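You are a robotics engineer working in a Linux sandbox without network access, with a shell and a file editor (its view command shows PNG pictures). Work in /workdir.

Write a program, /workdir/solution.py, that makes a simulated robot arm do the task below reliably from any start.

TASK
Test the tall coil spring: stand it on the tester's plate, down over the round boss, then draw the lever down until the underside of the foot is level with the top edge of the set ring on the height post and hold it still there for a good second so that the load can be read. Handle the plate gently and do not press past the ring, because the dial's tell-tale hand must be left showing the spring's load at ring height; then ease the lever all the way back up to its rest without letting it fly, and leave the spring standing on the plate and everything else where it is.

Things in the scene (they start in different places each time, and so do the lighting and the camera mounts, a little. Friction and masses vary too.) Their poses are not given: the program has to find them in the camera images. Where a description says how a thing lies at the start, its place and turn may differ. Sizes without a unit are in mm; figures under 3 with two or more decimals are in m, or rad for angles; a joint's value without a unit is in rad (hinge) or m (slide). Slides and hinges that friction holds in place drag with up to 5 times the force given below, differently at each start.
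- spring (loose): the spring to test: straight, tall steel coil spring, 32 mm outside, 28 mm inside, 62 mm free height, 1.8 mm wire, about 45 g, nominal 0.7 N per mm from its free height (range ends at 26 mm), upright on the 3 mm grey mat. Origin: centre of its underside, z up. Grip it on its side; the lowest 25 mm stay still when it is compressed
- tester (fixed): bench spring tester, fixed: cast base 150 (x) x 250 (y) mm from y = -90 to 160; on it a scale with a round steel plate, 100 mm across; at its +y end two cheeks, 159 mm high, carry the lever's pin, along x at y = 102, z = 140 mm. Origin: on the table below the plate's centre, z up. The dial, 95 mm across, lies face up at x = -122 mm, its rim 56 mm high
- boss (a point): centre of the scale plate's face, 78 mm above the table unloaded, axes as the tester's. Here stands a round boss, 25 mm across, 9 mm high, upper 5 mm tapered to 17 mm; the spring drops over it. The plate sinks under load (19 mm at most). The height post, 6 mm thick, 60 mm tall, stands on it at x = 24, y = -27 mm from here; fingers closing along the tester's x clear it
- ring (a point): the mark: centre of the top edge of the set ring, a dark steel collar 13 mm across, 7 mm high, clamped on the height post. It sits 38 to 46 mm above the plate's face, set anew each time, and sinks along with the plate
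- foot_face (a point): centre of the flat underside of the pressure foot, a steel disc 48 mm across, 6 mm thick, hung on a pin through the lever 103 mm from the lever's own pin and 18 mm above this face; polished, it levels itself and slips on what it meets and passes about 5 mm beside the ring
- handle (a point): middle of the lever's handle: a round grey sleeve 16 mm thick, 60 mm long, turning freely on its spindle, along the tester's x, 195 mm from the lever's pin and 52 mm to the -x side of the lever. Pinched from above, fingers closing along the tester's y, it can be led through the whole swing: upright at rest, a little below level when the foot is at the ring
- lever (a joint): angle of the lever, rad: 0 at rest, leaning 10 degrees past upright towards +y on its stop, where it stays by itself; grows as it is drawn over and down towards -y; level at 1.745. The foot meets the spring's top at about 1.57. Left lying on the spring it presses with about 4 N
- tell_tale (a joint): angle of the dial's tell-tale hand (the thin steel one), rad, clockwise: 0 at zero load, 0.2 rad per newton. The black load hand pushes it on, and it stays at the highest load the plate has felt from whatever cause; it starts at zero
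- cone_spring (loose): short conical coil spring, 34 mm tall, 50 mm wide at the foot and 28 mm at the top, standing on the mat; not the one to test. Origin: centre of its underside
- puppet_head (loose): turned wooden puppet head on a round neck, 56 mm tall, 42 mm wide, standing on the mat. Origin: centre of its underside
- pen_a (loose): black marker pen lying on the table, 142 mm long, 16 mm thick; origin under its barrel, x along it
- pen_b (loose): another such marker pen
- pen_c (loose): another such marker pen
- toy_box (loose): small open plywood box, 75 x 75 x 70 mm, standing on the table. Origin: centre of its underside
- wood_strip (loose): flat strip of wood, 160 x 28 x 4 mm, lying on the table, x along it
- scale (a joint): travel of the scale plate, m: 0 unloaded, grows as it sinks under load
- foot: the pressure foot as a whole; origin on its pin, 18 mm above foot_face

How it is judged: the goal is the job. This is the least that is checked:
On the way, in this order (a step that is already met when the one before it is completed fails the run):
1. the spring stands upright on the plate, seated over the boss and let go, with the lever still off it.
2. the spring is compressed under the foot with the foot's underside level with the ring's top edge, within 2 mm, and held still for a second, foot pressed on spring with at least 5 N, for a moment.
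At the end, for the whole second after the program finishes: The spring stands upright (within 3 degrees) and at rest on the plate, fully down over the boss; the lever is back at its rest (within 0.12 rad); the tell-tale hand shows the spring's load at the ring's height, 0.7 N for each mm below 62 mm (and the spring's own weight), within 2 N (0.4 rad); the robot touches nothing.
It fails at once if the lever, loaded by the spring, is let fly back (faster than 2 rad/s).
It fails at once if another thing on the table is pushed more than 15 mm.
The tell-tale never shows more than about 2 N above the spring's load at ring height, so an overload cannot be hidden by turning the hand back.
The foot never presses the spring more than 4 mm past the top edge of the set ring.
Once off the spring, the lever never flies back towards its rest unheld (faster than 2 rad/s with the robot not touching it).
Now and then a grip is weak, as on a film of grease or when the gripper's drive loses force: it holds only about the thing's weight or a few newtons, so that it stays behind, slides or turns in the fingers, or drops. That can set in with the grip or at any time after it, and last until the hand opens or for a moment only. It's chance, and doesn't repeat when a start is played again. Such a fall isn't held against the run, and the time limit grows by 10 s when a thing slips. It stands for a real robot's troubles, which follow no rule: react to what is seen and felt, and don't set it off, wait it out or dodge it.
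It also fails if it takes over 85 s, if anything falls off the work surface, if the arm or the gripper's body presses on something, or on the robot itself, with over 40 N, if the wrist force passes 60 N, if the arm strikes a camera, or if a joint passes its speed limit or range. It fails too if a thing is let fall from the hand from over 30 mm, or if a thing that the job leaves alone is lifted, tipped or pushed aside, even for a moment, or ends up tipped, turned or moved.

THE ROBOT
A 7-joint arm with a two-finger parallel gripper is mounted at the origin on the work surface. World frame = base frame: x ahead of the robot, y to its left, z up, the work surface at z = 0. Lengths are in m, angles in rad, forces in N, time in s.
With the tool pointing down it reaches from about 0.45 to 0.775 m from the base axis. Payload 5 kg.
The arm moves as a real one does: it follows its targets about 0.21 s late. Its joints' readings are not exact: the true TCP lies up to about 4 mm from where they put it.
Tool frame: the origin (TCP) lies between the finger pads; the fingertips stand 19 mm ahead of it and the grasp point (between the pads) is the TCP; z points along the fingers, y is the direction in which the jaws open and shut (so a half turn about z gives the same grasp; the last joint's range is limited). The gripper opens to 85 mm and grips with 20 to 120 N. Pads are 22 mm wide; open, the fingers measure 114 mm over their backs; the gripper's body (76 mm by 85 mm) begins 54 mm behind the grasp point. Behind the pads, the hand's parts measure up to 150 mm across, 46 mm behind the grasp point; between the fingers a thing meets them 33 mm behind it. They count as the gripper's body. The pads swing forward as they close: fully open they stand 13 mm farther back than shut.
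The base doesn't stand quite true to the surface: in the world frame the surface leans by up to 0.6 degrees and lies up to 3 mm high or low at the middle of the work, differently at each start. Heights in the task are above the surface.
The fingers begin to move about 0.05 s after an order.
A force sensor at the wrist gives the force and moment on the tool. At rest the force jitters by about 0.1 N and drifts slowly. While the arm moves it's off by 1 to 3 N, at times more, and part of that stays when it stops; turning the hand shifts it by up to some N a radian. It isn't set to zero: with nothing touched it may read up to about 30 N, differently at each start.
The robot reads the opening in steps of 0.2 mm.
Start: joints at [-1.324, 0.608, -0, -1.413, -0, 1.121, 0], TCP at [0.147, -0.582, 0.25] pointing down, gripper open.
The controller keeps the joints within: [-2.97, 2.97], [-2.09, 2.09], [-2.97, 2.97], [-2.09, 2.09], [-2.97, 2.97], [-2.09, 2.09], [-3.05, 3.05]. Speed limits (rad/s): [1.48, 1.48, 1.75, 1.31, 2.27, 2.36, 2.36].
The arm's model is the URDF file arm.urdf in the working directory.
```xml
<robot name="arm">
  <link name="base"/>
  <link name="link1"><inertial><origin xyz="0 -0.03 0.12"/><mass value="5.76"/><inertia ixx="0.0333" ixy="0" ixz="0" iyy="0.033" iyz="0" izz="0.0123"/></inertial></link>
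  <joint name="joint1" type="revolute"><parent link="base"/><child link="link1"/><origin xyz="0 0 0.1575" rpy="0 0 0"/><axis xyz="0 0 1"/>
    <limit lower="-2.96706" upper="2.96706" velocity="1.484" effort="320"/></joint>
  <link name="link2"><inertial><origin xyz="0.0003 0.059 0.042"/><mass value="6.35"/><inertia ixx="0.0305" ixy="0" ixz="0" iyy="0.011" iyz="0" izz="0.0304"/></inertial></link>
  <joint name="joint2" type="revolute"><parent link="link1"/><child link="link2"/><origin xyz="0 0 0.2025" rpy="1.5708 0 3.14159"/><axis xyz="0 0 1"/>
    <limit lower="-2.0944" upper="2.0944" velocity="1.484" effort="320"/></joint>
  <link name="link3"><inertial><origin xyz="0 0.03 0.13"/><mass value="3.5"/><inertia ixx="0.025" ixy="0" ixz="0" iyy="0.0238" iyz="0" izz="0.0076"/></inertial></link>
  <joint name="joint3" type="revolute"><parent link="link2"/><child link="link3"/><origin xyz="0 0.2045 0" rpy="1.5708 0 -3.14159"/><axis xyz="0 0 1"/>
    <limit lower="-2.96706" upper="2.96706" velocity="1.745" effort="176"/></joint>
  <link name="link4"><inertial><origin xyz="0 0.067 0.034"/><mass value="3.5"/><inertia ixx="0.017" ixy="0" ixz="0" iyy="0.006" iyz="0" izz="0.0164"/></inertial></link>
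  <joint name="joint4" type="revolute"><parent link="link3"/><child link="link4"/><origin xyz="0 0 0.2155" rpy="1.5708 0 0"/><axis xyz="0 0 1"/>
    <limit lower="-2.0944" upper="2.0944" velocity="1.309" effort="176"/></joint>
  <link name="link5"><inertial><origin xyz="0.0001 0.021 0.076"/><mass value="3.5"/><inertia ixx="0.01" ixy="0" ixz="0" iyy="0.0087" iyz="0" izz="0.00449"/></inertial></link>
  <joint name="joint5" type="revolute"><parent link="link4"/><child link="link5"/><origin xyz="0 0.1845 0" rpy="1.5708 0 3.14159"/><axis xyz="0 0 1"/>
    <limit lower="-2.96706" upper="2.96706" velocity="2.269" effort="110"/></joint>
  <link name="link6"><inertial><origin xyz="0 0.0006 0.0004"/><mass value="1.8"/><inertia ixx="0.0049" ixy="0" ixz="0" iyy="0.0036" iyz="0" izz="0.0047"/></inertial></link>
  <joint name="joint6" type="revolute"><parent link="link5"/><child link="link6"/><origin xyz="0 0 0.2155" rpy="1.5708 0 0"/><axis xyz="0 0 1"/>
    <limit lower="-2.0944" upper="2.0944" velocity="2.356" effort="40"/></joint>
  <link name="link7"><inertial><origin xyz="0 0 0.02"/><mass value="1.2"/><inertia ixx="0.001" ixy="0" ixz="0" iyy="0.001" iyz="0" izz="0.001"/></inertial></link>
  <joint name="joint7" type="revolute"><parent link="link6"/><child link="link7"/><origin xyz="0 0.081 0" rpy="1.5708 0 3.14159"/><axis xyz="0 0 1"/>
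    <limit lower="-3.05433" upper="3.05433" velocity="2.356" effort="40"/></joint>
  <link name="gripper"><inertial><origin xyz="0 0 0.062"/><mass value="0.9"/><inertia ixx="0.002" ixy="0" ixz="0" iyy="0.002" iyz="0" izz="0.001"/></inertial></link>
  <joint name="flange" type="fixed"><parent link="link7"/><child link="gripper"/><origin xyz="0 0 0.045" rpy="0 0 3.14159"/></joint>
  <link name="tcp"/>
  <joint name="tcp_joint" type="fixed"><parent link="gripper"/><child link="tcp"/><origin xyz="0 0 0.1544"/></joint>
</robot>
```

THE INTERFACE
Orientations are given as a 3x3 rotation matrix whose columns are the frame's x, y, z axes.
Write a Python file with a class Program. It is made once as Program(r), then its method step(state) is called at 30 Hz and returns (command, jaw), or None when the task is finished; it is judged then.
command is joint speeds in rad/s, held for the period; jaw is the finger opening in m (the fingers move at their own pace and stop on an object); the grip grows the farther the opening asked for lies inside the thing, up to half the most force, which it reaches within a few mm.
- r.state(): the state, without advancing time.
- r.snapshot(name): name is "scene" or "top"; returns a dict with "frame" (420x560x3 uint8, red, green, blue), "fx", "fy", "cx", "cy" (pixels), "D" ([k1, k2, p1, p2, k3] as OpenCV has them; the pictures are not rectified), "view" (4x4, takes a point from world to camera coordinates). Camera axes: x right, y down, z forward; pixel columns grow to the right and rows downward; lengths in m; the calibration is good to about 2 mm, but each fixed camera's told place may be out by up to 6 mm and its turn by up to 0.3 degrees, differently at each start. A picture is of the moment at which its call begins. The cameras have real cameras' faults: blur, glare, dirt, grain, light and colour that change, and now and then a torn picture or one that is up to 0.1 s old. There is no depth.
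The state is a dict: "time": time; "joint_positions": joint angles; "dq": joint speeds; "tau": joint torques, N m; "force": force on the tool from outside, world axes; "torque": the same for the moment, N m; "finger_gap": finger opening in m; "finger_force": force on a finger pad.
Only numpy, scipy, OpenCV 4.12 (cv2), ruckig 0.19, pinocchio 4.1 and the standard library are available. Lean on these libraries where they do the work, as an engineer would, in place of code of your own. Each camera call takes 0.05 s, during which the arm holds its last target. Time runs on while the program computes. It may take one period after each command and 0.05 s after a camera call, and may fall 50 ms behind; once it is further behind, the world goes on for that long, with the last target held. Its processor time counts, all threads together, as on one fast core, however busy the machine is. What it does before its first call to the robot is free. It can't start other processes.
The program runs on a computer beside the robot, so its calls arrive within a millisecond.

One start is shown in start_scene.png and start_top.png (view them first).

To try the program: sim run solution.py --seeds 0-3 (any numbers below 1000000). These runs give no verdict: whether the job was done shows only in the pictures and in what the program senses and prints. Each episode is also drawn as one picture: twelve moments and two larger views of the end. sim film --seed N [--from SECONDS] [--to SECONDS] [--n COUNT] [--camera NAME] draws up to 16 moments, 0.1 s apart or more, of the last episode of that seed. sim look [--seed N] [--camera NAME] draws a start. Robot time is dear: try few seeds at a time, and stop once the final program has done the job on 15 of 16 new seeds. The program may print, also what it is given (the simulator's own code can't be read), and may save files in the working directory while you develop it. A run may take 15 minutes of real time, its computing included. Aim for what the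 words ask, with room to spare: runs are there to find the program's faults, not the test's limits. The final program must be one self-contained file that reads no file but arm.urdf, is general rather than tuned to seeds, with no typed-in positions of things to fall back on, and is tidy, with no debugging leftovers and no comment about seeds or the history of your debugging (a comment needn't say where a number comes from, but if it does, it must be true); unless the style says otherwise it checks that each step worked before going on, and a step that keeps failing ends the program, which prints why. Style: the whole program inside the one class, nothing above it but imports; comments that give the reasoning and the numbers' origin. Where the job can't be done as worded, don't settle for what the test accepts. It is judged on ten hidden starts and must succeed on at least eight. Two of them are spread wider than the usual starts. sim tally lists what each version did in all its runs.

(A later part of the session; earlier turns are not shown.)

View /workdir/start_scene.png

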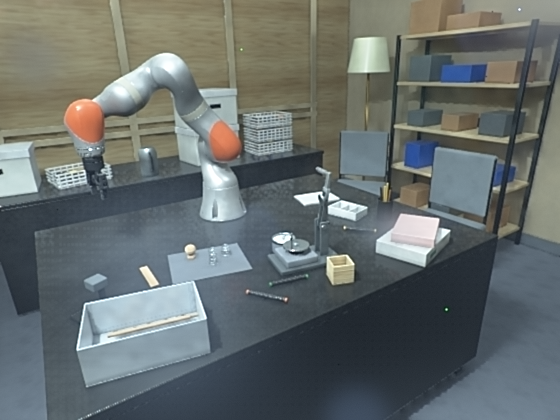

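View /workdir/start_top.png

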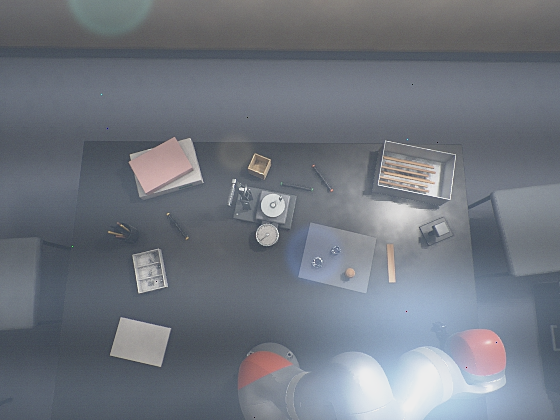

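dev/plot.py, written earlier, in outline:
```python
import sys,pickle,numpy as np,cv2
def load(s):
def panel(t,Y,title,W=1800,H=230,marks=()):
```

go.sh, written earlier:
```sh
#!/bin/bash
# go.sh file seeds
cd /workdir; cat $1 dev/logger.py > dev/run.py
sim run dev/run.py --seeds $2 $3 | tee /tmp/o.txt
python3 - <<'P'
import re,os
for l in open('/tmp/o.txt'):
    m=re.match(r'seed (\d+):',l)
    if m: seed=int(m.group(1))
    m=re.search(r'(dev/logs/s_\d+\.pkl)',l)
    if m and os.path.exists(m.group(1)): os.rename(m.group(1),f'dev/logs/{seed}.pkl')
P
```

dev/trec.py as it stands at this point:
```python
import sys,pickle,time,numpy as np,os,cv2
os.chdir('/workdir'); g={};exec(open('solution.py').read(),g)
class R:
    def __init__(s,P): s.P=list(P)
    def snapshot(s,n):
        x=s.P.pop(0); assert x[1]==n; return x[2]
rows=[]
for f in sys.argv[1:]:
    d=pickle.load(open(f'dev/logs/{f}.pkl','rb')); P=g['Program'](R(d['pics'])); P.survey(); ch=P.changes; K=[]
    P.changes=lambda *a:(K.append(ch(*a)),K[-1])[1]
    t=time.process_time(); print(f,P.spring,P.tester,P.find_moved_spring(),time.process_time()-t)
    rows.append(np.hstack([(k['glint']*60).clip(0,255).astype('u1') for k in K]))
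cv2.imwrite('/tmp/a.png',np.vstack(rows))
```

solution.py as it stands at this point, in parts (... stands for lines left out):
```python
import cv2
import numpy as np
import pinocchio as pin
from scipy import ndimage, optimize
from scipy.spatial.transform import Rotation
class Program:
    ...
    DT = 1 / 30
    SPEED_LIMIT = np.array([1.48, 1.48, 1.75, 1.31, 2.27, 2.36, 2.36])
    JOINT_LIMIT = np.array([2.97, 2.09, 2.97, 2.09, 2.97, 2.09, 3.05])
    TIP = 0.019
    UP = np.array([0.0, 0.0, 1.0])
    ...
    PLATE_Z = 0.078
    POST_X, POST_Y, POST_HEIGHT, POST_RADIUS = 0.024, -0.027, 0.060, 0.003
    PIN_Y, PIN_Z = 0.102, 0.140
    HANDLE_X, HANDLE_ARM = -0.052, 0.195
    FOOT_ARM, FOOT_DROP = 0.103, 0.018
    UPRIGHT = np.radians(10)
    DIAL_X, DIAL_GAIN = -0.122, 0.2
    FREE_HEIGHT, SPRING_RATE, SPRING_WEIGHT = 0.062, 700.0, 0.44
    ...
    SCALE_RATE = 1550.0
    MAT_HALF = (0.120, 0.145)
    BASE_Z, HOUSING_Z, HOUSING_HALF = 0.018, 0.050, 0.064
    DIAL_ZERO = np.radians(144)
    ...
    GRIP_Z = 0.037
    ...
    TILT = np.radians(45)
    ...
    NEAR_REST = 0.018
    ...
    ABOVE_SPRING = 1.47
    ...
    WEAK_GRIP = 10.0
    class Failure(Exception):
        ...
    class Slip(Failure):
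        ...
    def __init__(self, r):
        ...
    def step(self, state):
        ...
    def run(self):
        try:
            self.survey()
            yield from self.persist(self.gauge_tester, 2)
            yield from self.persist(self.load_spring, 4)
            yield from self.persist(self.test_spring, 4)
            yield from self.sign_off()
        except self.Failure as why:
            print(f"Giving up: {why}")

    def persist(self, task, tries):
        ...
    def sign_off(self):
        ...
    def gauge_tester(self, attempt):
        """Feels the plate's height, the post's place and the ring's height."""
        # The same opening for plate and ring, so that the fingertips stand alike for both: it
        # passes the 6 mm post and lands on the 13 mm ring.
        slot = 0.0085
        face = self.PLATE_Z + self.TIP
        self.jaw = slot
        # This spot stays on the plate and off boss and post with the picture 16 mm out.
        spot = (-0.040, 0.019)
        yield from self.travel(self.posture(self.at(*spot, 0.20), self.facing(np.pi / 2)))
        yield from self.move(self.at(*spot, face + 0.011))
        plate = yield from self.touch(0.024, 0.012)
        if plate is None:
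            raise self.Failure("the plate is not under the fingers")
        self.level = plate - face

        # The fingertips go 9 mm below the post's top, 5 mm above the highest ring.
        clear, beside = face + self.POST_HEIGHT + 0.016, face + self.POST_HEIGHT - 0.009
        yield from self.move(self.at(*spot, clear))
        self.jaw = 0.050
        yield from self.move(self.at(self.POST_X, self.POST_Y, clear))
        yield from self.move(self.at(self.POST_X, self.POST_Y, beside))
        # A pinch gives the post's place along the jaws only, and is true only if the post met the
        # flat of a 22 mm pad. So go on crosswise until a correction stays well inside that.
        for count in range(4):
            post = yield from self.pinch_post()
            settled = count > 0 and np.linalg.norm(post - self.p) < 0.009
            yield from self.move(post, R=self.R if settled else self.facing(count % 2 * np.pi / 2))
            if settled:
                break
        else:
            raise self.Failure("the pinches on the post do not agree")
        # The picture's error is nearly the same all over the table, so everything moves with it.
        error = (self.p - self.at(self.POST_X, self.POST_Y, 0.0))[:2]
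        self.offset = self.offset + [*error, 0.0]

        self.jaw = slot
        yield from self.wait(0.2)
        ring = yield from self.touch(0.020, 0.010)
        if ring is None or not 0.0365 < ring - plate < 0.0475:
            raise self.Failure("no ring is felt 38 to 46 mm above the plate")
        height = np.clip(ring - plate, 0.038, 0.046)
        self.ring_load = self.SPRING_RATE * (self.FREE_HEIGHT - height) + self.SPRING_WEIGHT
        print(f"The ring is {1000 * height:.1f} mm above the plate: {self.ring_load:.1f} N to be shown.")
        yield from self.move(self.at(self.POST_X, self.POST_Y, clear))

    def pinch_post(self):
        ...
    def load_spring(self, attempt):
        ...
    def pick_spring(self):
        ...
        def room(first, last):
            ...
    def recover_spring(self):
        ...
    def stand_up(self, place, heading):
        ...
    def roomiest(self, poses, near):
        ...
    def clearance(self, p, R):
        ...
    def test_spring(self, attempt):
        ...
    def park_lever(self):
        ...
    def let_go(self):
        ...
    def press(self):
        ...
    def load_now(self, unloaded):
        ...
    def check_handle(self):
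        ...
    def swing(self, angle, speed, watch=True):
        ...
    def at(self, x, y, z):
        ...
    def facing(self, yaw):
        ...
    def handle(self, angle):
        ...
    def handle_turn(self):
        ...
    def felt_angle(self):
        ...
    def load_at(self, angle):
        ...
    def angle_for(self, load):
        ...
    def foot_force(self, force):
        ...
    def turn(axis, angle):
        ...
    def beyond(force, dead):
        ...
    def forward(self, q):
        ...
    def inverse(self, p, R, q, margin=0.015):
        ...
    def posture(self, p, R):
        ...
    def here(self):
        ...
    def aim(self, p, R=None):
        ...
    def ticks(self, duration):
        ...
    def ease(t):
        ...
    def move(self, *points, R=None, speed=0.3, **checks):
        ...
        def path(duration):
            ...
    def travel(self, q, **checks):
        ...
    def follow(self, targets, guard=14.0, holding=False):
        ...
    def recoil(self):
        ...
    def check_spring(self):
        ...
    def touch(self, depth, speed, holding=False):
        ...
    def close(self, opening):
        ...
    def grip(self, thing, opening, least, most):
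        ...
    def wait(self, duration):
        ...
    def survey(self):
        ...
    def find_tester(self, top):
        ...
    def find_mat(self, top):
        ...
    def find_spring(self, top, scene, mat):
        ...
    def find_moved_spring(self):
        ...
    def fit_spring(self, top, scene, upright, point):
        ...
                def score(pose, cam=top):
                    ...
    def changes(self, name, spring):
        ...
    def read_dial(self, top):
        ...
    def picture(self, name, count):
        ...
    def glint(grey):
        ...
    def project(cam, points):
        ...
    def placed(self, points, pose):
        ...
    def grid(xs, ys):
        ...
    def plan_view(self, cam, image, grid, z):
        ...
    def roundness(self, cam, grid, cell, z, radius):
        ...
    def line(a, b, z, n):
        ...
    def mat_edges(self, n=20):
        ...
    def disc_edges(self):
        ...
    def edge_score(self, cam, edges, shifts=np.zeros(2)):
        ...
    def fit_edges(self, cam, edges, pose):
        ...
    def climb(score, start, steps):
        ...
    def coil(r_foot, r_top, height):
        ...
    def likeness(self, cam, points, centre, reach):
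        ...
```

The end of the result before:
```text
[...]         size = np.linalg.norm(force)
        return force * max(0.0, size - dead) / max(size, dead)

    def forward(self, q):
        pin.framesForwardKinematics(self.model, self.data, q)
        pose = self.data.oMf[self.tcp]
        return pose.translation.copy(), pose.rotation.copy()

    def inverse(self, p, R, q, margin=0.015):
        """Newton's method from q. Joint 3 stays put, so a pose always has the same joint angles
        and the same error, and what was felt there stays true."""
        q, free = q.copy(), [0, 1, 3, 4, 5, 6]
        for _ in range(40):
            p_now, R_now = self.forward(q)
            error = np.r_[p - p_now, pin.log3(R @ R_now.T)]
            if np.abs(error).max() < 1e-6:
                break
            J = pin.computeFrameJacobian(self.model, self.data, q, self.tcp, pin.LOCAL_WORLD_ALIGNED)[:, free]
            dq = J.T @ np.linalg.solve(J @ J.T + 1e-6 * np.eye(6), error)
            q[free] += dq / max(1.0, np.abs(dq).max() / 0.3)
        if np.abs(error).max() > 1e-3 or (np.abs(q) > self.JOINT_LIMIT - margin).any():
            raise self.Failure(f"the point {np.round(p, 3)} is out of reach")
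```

```bash
cd /workdir; sim run solution.py --seeds 100-103; sim run solution.py --seeds 104-107
```

```text
seed 100: ran (53.93 s, 0.12 s of it while the program computed)
  peaks (forces smoothed over 0.04 s; joint_speed as a share of its limit): {'wrist_N': 16.91, 'joint_speed': 0.79}
  printed:
    The ring is 39.2 mm above the plate: 16.4 N to be shown.
    Held at the ring with 16.1 N on the plate.
    Finished. The tell-tale shows 16.0 N; the load at the ring is 16.4 N.
seed 101: ran (54.27 s, 0.13 s of it while the program computed)
  peaks (forces smoothed over 0.04 s; joint_speed as a share of its limit): {'wrist_N': 18.52, 'joint_speed': 0.79}
  printed:
    The ring is 39.9 mm above the plate: 15.9 N to be shown.
    Held at the ring with 16.2 N on the plate.
    Finished. The tell-tale shows 15.8 N; the load at the ring is 15.9 N.
seed 102: ran (52.6 s, 0.13 s of it while the program computed)
  peaks (forces smoothed over 0.04 s; joint_speed as a share of its limit): {'wrist_N': 13.7, 'joint_speed': 0.79}
  printed:
    The ring is 43.5 mm above the plate: 13.4 N to be shown.
    Held at the ring with 13.5 N on the plate.
    Finished. The tell-tale shows 13.2 N; the load at the ring is 13.4 N.
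seed 103: ran (53.17 s, 0.13 s of it while the program computed)
  peaks (forces smoothed over 0.04 s; joint_speed as a share of its limit): {'wrist_N': 16.86, 'joint_speed': 0.79}
  printed:
    The ring is 46.0 mm above the plate: 11.6 N to be shown.
    Held at the ring with 11.5 N on the plate.
    Finished. The tell-tale shows 11.4 N; the load at the ring is 11.6 N.
seed 100 drawn, picture: /workdir/pics/film_48_100.png
seed 101 drawn, picture: /workdir/pics/film_48_101.png
seed 102 drawn, picture: /workdir/pics/film_48_102.png
seed 103 drawn, picture: /workdir/pics/film_48_103.png
4 run
seed 104: ran (53.71 s, 0.14 s of it while the program computed)
  peaks (forces smoothed over 0.04 s; joint_speed as a share of its limit): {'wrist_N': 12.33, 'joint_speed': 0.79}
  printed:
    The ring is 38.2 mm above the plate: 17.1 N to be shown.
    Held at the ring with 16.8 N on the plate.
    Finished. The tell-tale shows 16.5 N; the load at the ring is 17.1 N.
seed 105: ran (53.16 s, 0.12 s of it while the program computed)
  peaks (forces smoothed over 0.04 s; joint_speed as a share of its limit): {'wrist_N': 14.56, 'joint_speed': 0.79}
  printed:
    The ring is 39.2 mm above the plate: 16.4 N to be shown.
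    Held at the ring with 16.2 N on the plate.
    Finished. The tell-tale shows 16.2 N; the load at the ring is 16.4 N.
seed 106: ran (52.23 s, 0.13 s of it while the program computed)
  peaks (forces smoothed over 0.04 s; joint_speed as a share of its limit): {'wrist_N': 18.81, 'joint_speed': 0.79}
  printed:
    The ring is 43.5 mm above the plate: 13.4 N to be shown.
    Held at the ring with 13.2 N on the plate.
    Finished. The tell-tale shows 13.1 N; the load at the ring is 13.4 N.
seed 107: ran (53.68 s, 0.15 s of it while the program computed)
  peaks (forces smoothed over 0.04 s; joint_speed as a share of its limit): {'wrist_N': 14.52, 'joint_speed': 0.79}
  printed:
    The ring is 39.5 mm above the plate: 16.2 N to be shown.
    Held at the ring with 15.9 N on the plate.
    Finished. The tell-tale shows 15.8 N; the load at the ring is 16.2 N.
seed 104 drawn, picture: /workdir/pics/film_52_104.png
seed 105 drawn, picture: /workdir/pics/film_52_105.png
seed 106 drawn, picture: /workdir/pics/film_52_106.png
seed 107 drawn, picture: /workdir/pics/film_52_107.png
4 run
```

```bash
cd /workdir; sim run solution.py --seeds 108-111 | grep -v drawn; sim run solution.py --seeds 112-115 | grep -v drawn; sim tally solution.py; python3 -c "
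import cv2,glob,numpy as np
T=[]
for s in range(100,116):
    im=cv2.imread(sorted(glob.glob(f'pics/film_*_{s}.png'))[-1]); t=cv2.resize(im[675+165:675+330,600+165:600+415],None,fx=2,fy=2,interpolation=cv2.INTER_CUBIC); cv2.putText(t,str(s),(5,20),0,.7,(0,255,255),2); T.append(t)
cv2.imwrite('/tmp/a.png',np.vstack([np.hstack(T[i*4:i*4+4]) for i in range(4)]))"
```

View /tmp/a.png

```text
seed 108: ran (51.29 s, 0.12 s of it while the program computed)
  peaks (forces smoothed over 0.04 s; joint_speed as a share of its limit): {'wrist_N': 18.29, 'joint_speed': 0.79}
  printed:
    The ring is 45.9 mm above the plate: 11.7 N to be shown.
    Held at the ring with 11.6 N on the plate.
    Finished. The tell-tale shows 11.4 N; the load at the ring is 11.7 N.
seed 109: ran (53.77 s, 0.13 s of it while the program computed)
  peaks (forces smoothed over 0.04 s; joint_speed as a share of its limit): {'wrist_N': 20.98, 'joint_speed': 0.79}
  printed:
    The ring is 40.5 mm above the plate: 15.5 N to be shown.
    Held at the ring with 15.4 N on the plate.
    Finished. The tell-tale shows 15.4 N; the load at the ring is 15.5 N.
seed 110: ran (52.13 s, 0.12 s of it while the program computed)
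  peaks (forces smoothed over 0.04 s; joint_speed as a share of its limit): {'wrist_N': 21.95, 'joint_speed': 0.79}
  printed:
    The ring is 46.0 mm above the plate: 11.6 N to be shown.
    Held at the ring with 11.6 N on the plate.
    Finished. The tell-tale shows 11.4 N; the load at the ring is 11.6 N.
seed 111: ran (53.67 s, 0.13 s of it while the program computed)
  peaks (forces smoothed over 0.04 s; joint_speed as a share of its limit): {'wrist_N': 14.77, 'joint_speed': 0.79}
  printed:
    The ring is 39.9 mm above the plate: 15.9 N to be shown.
    Held at the ring with 15.9 N on the plate.
    Finished. The tell-tale shows 15.6 N; the load at the ring is 15.9 N.
4 run
seed 112: ran (51.79 s, 0.12 s of it while the program computed)
  peaks (forces smoothed over 0.04 s; joint_speed as a share of its limit): {'wrist_N': 19.39, 'joint_speed': 0.79}
  printed:
    The ring is 46.0 mm above the plate: 11.6 N to be shown.
    Held at the ring with 11.5 N on the plate.
    Finished. The tell-tale shows 11.5 N; the load at the ring is 11.6 N.
seed 113: ran (53.07 s, 0.13 s of it while the program computed)
  peaks (forces smoothed over 0.04 s; joint_speed as a share of its limit): {'wrist_N': 14.33, 'joint_speed': 0.79}
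  printed:
    The ring is 40.2 mm above the plate: 15.7 N to be shown.
    Held at the ring with 15.7 N on the plate.
    Finished. The tell-tale shows 15.2 N; the load at the ring is 15.7 N.
seed 114: ran (52.56 s, 0.16 s of it while the program computed)
  peaks (forces smoothed over 0.04 s; joint_speed as a share of its limit): {'wrist_N': 18.91, 'joint_speed': 0.79}
  printed:
    The ring is 46.0 mm above the plate: 11.6 N to be shown.
    Held at the ring with 11.6 N on the plate.
    Finished. The tell-tale shows 11.7 N; the load at the ring is 11.6 N.
seed 115: ran (54.52 s, 0.15 s of it while the program computed)
  peaks (forces smoothed over 0.04 s; joint_speed as a share of its limit): {'wrist_N': 12.94, 'joint_speed': 0.79}
  printed:
    The ring is 42.5 mm above the plate: 14.1 N to be shown.
    Held at the ring with 14.1 N on the plate.
    Finished. The tell-tale shows 13.9 N; the load at the ring is 14.1 N.
4 run
versions 1-3: 27 runs
version 4, dev/run.py: 1 runs, on seeds 3; peak wrist force 38 N, highest fall 0 mm, largest shift of a thing to be left alone 0 mm
version 5, dev/run.py: 2 runs, on seeds 0-1; peak wrist force 14 N, highest fall 0 mm, largest shift of a thing to be left alone 0 mm
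version 6, dev/run.py: 6 runs, on seeds 4-9; peak wrist force 21 N, highest fall 0 mm, largest shift of a thing to be left alone 0 mm
version 7, dev/run.py: 1 runs, on seeds 4; peak wrist force 6 N, highest fall 72 mm, largest shift of a thing to be left alone 0 mm
version 8, dev/run.py: 1 runs, on seeds 5; peak wrist force 6 N, highest fall 66 mm, largest shift of a thing to be left alone 10 mm
version 9, dev/run.py: 1 runs, on seeds 6; peak wrist force 5 N, highest fall 51 mm, largest shift of a thing to be left alone 0 mm
version 10, dev/run.py: 1 runs, on seeds 5; peak wrist force 6 N, highest fall 61 mm, largest shift of a thing to be left alone 10 mm
version 11, dev/run.py: 1 runs, on seeds 6; peak wrist force 17 N, highest fall 43 mm, largest shift of a thing to be left alone 0 mm
version 12, dev/run.py: 1 runs, on seeds 5; peak wrist force 80 N, highest fall 61 mm, largest shift of a thing to be left alone 9 mm
version 13, dev/run.py: 1 runs, on seeds 5; peak wrist force 18 N, highest fall 66 mm, largest shift of a thing to be left alone 10 mm
version 14, dev/run.py: 1 runs, on seeds 10; peak wrist force 17 N, highest fall 0 mm, largest shift of a thing to be left alone 0 mm
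version 15, solution.py as it stands: 16 runs, on seeds 100-115; peak wrist force 22 N, highest fall 0 mm, largest shift of a thing to be left alone 0 mm
```

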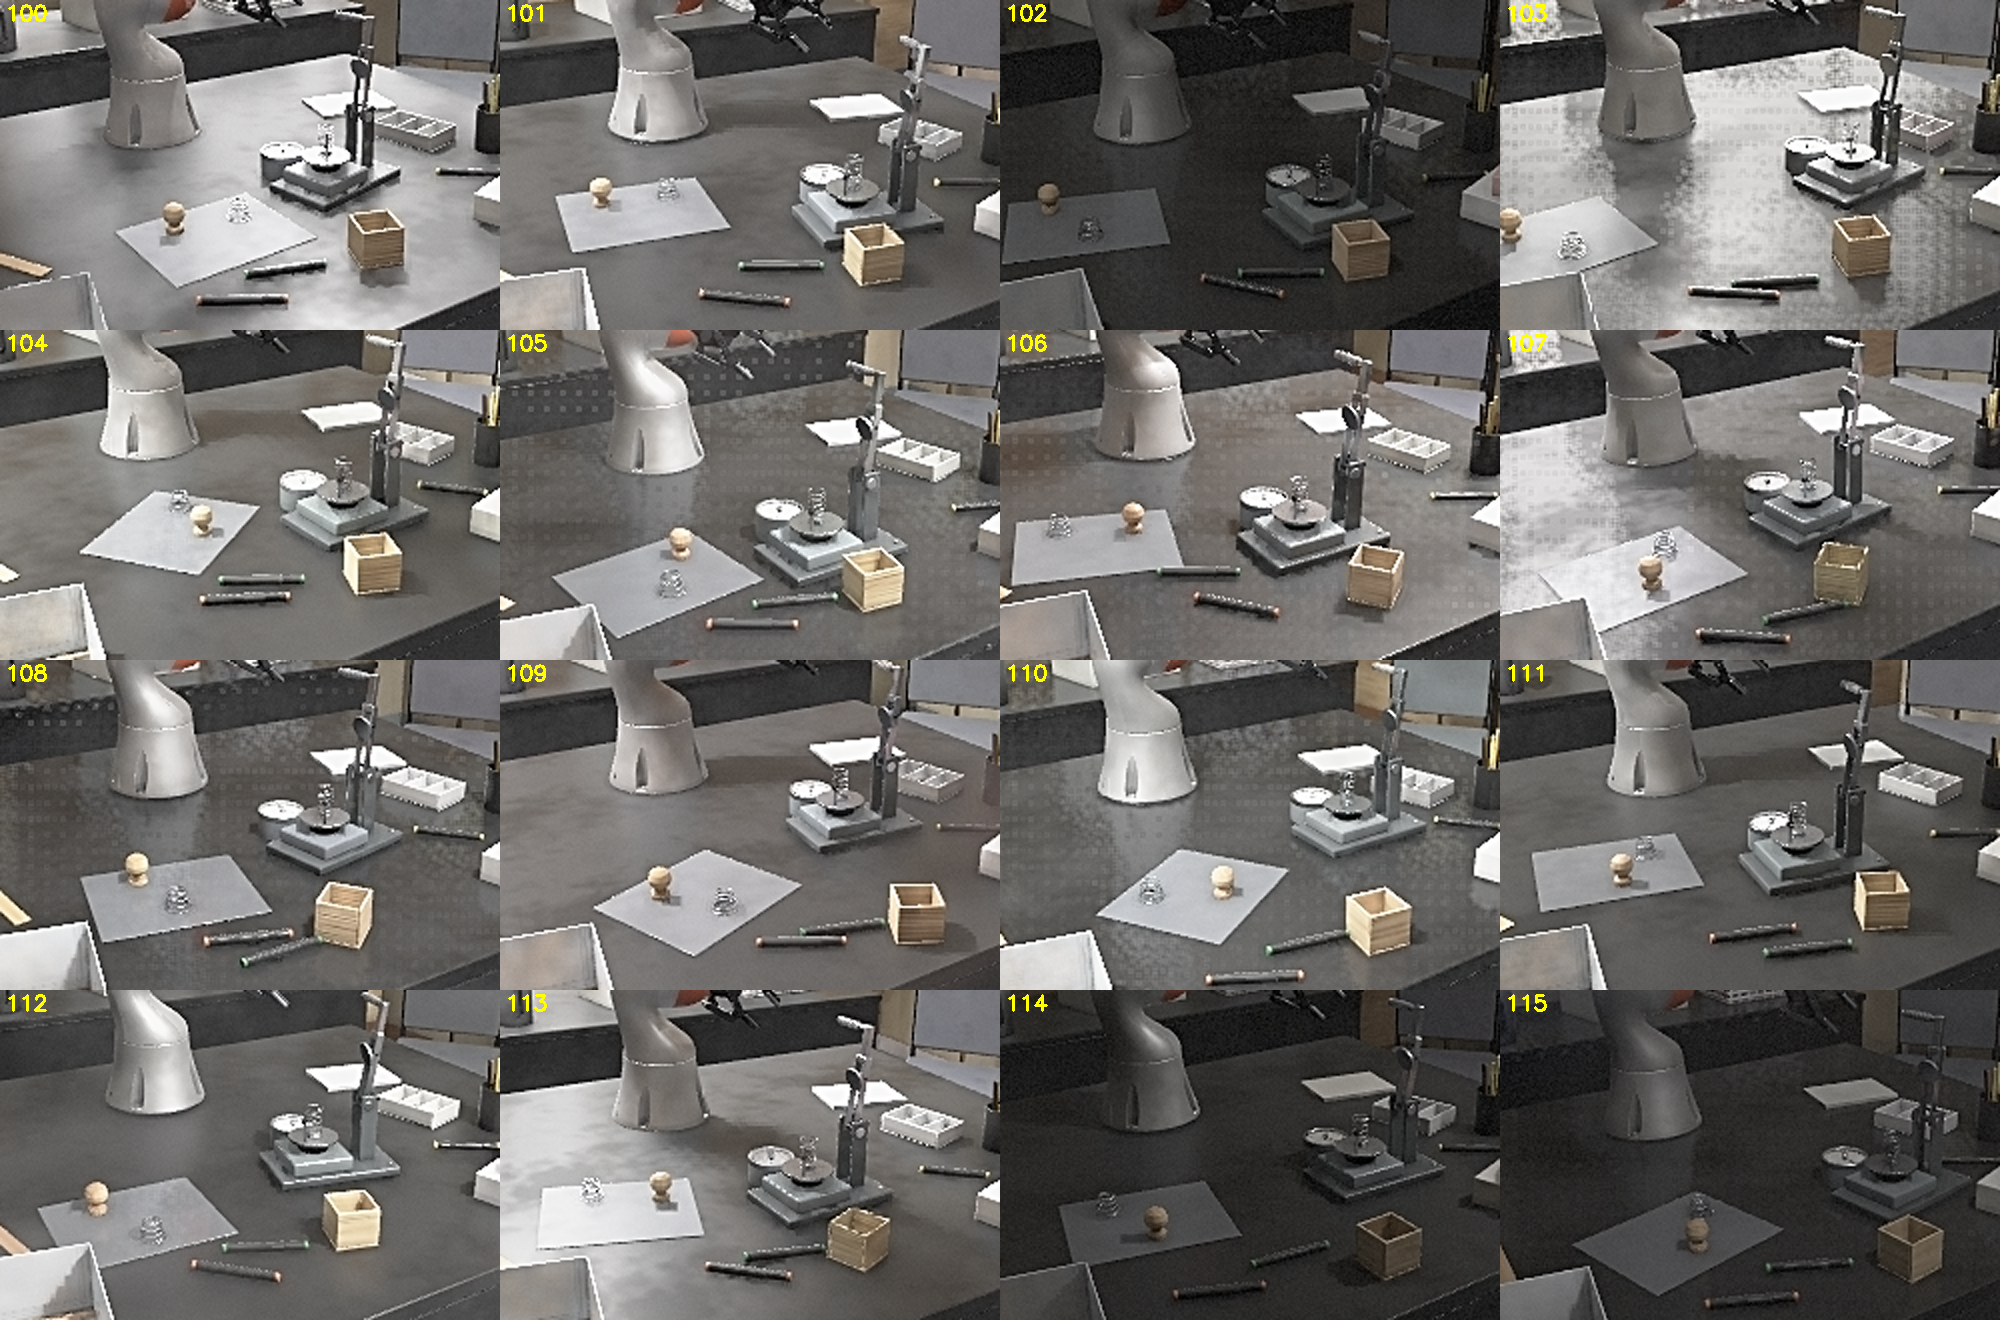

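```bash
cd /workdir; python3 - <<'E'
s=open('solution.py').read()
s=s.replace("            yield from self.persist(self.load_spring, 4)\n","            return\n").replace("        height = np.clip(","        print('raw',(ring-plate)*1e3)\n        height = np.clip(")
open('dev/e4.py','w').write(s)
E
for s in 103 110 112 114; do dev/go.sh dev/e4.py $s | grep raw; done; cd dev; python3 -c "
from plot import *
for s in (103,110,112,114):
    A=load(s); m=np.array([w.endswith('touch') for w in A['where']]); ends=np.where(m[:-1]&~m[1:])[0]
    for e in ends:
        f0=A['force'][e-12:e-5].mean(0); print(s,[(round(float(A['p'][i,2]*1e3),1),(A['force'][i]-f0).round(1).tolist(),round(float(A['finger_force'][i]),2)) for i in range(e-1,e+3)])
"
```

```text
    raw 46.20406773709218
seed 103 drawn, picture: /workdir/pics/film_61_103.png
    raw 46.198035476269176
seed 110 drawn, picture: /workdir/pics/film_62_110.png
    raw 46.20390107012624
seed 112 drawn, picture: /workdir/pics/film_63_112.png
    raw 46.19746766313464
seed 114 drawn, picture: /workdir/pics/film_64_114.png
103 [(96.4, [-0.2, -0.1, -0.1], 0.0), (96.0, [-0.4, 0.2, 2.9], 1.27), (95.7, [-0.9, -0.0, 3.4], 1.59), (95.3, [-0.7, 0.1, 3.3], 1.75)]
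103 [(142.6, [-0.1, 0.2, 0.2], 0.0), (142.3, [0.3, -0.3, 1.7], 0.76), (142.0, [-0.1, -0.1, 2.4], 1.0), (141.7, [-0.3, -0.1, 2.2], 1.15)]
110 [(98.8, [0.4, 0.4, -0.1], 0.0), (98.4, [0.4, 0.0, 2.2], 1.17), (98.1, [-0.1, -0.2, 2.9], 1.56), (97.7, [-0.0, -0.4, 3.0], 1.73)]
110 [(145.0, [-0.2, -0.2, -0.1], 0.0), (144.7, [-0.1, -0.2, 1.1], 0.7), (144.4, [0.1, -0.4, 1.9], 0.9), (144.1, [0.1, -0.6, 2.0], 1.05)]
112 [(94.8, [0.1, 0.3, 0.4], 0.01), (94.5, [-0.2, 0.1, 3.4], 1.47), (94.1, [-0.3, -0.2, 3.9], 1.76), (93.7, [-0.1, -0.4, 3.5], 1.89)]
112 [(141.0, [-0.2, -0.2, -0.0], 0.0), (140.7, [-0.0, -0.4, 2.4], 1.2), (140.4, [-0.4, -0.4, 2.7], 1.39), (140.1, [-0.5, -0.1, 2.6], 1.53)]
114 [(96.0, [0.2, -0.4, 0.2], 0.0), (95.6, [0.1, -0.2, 1.1], 0.63), (95.3, [-0.1, -0.8, 3.1], 1.48), (94.9, [-0.1, -1.0, 3.1], 1.65)]
114 [(142.2, [0.2, -0.0, 0.0], 0.0), (141.9, [0.0, -0.1, 0.4], 0.48), (141.6, [0.1, -0.3, 1.9], 1.03), (141.3, [-0.2, -0.3, 1.6], 1.02)]
```

```bash
cd /workdir; grep -n -i "dbg\|seed\|debug\|open(" solution.py; sim tally solution.py | grep "as it stands"
```

```text
version 15, solution.py as it stands: 16 runs, on seeds 100-115; peak wrist force 22 N, highest fall 0 mm, largest shift of a thing to be left alone 0 mm
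```

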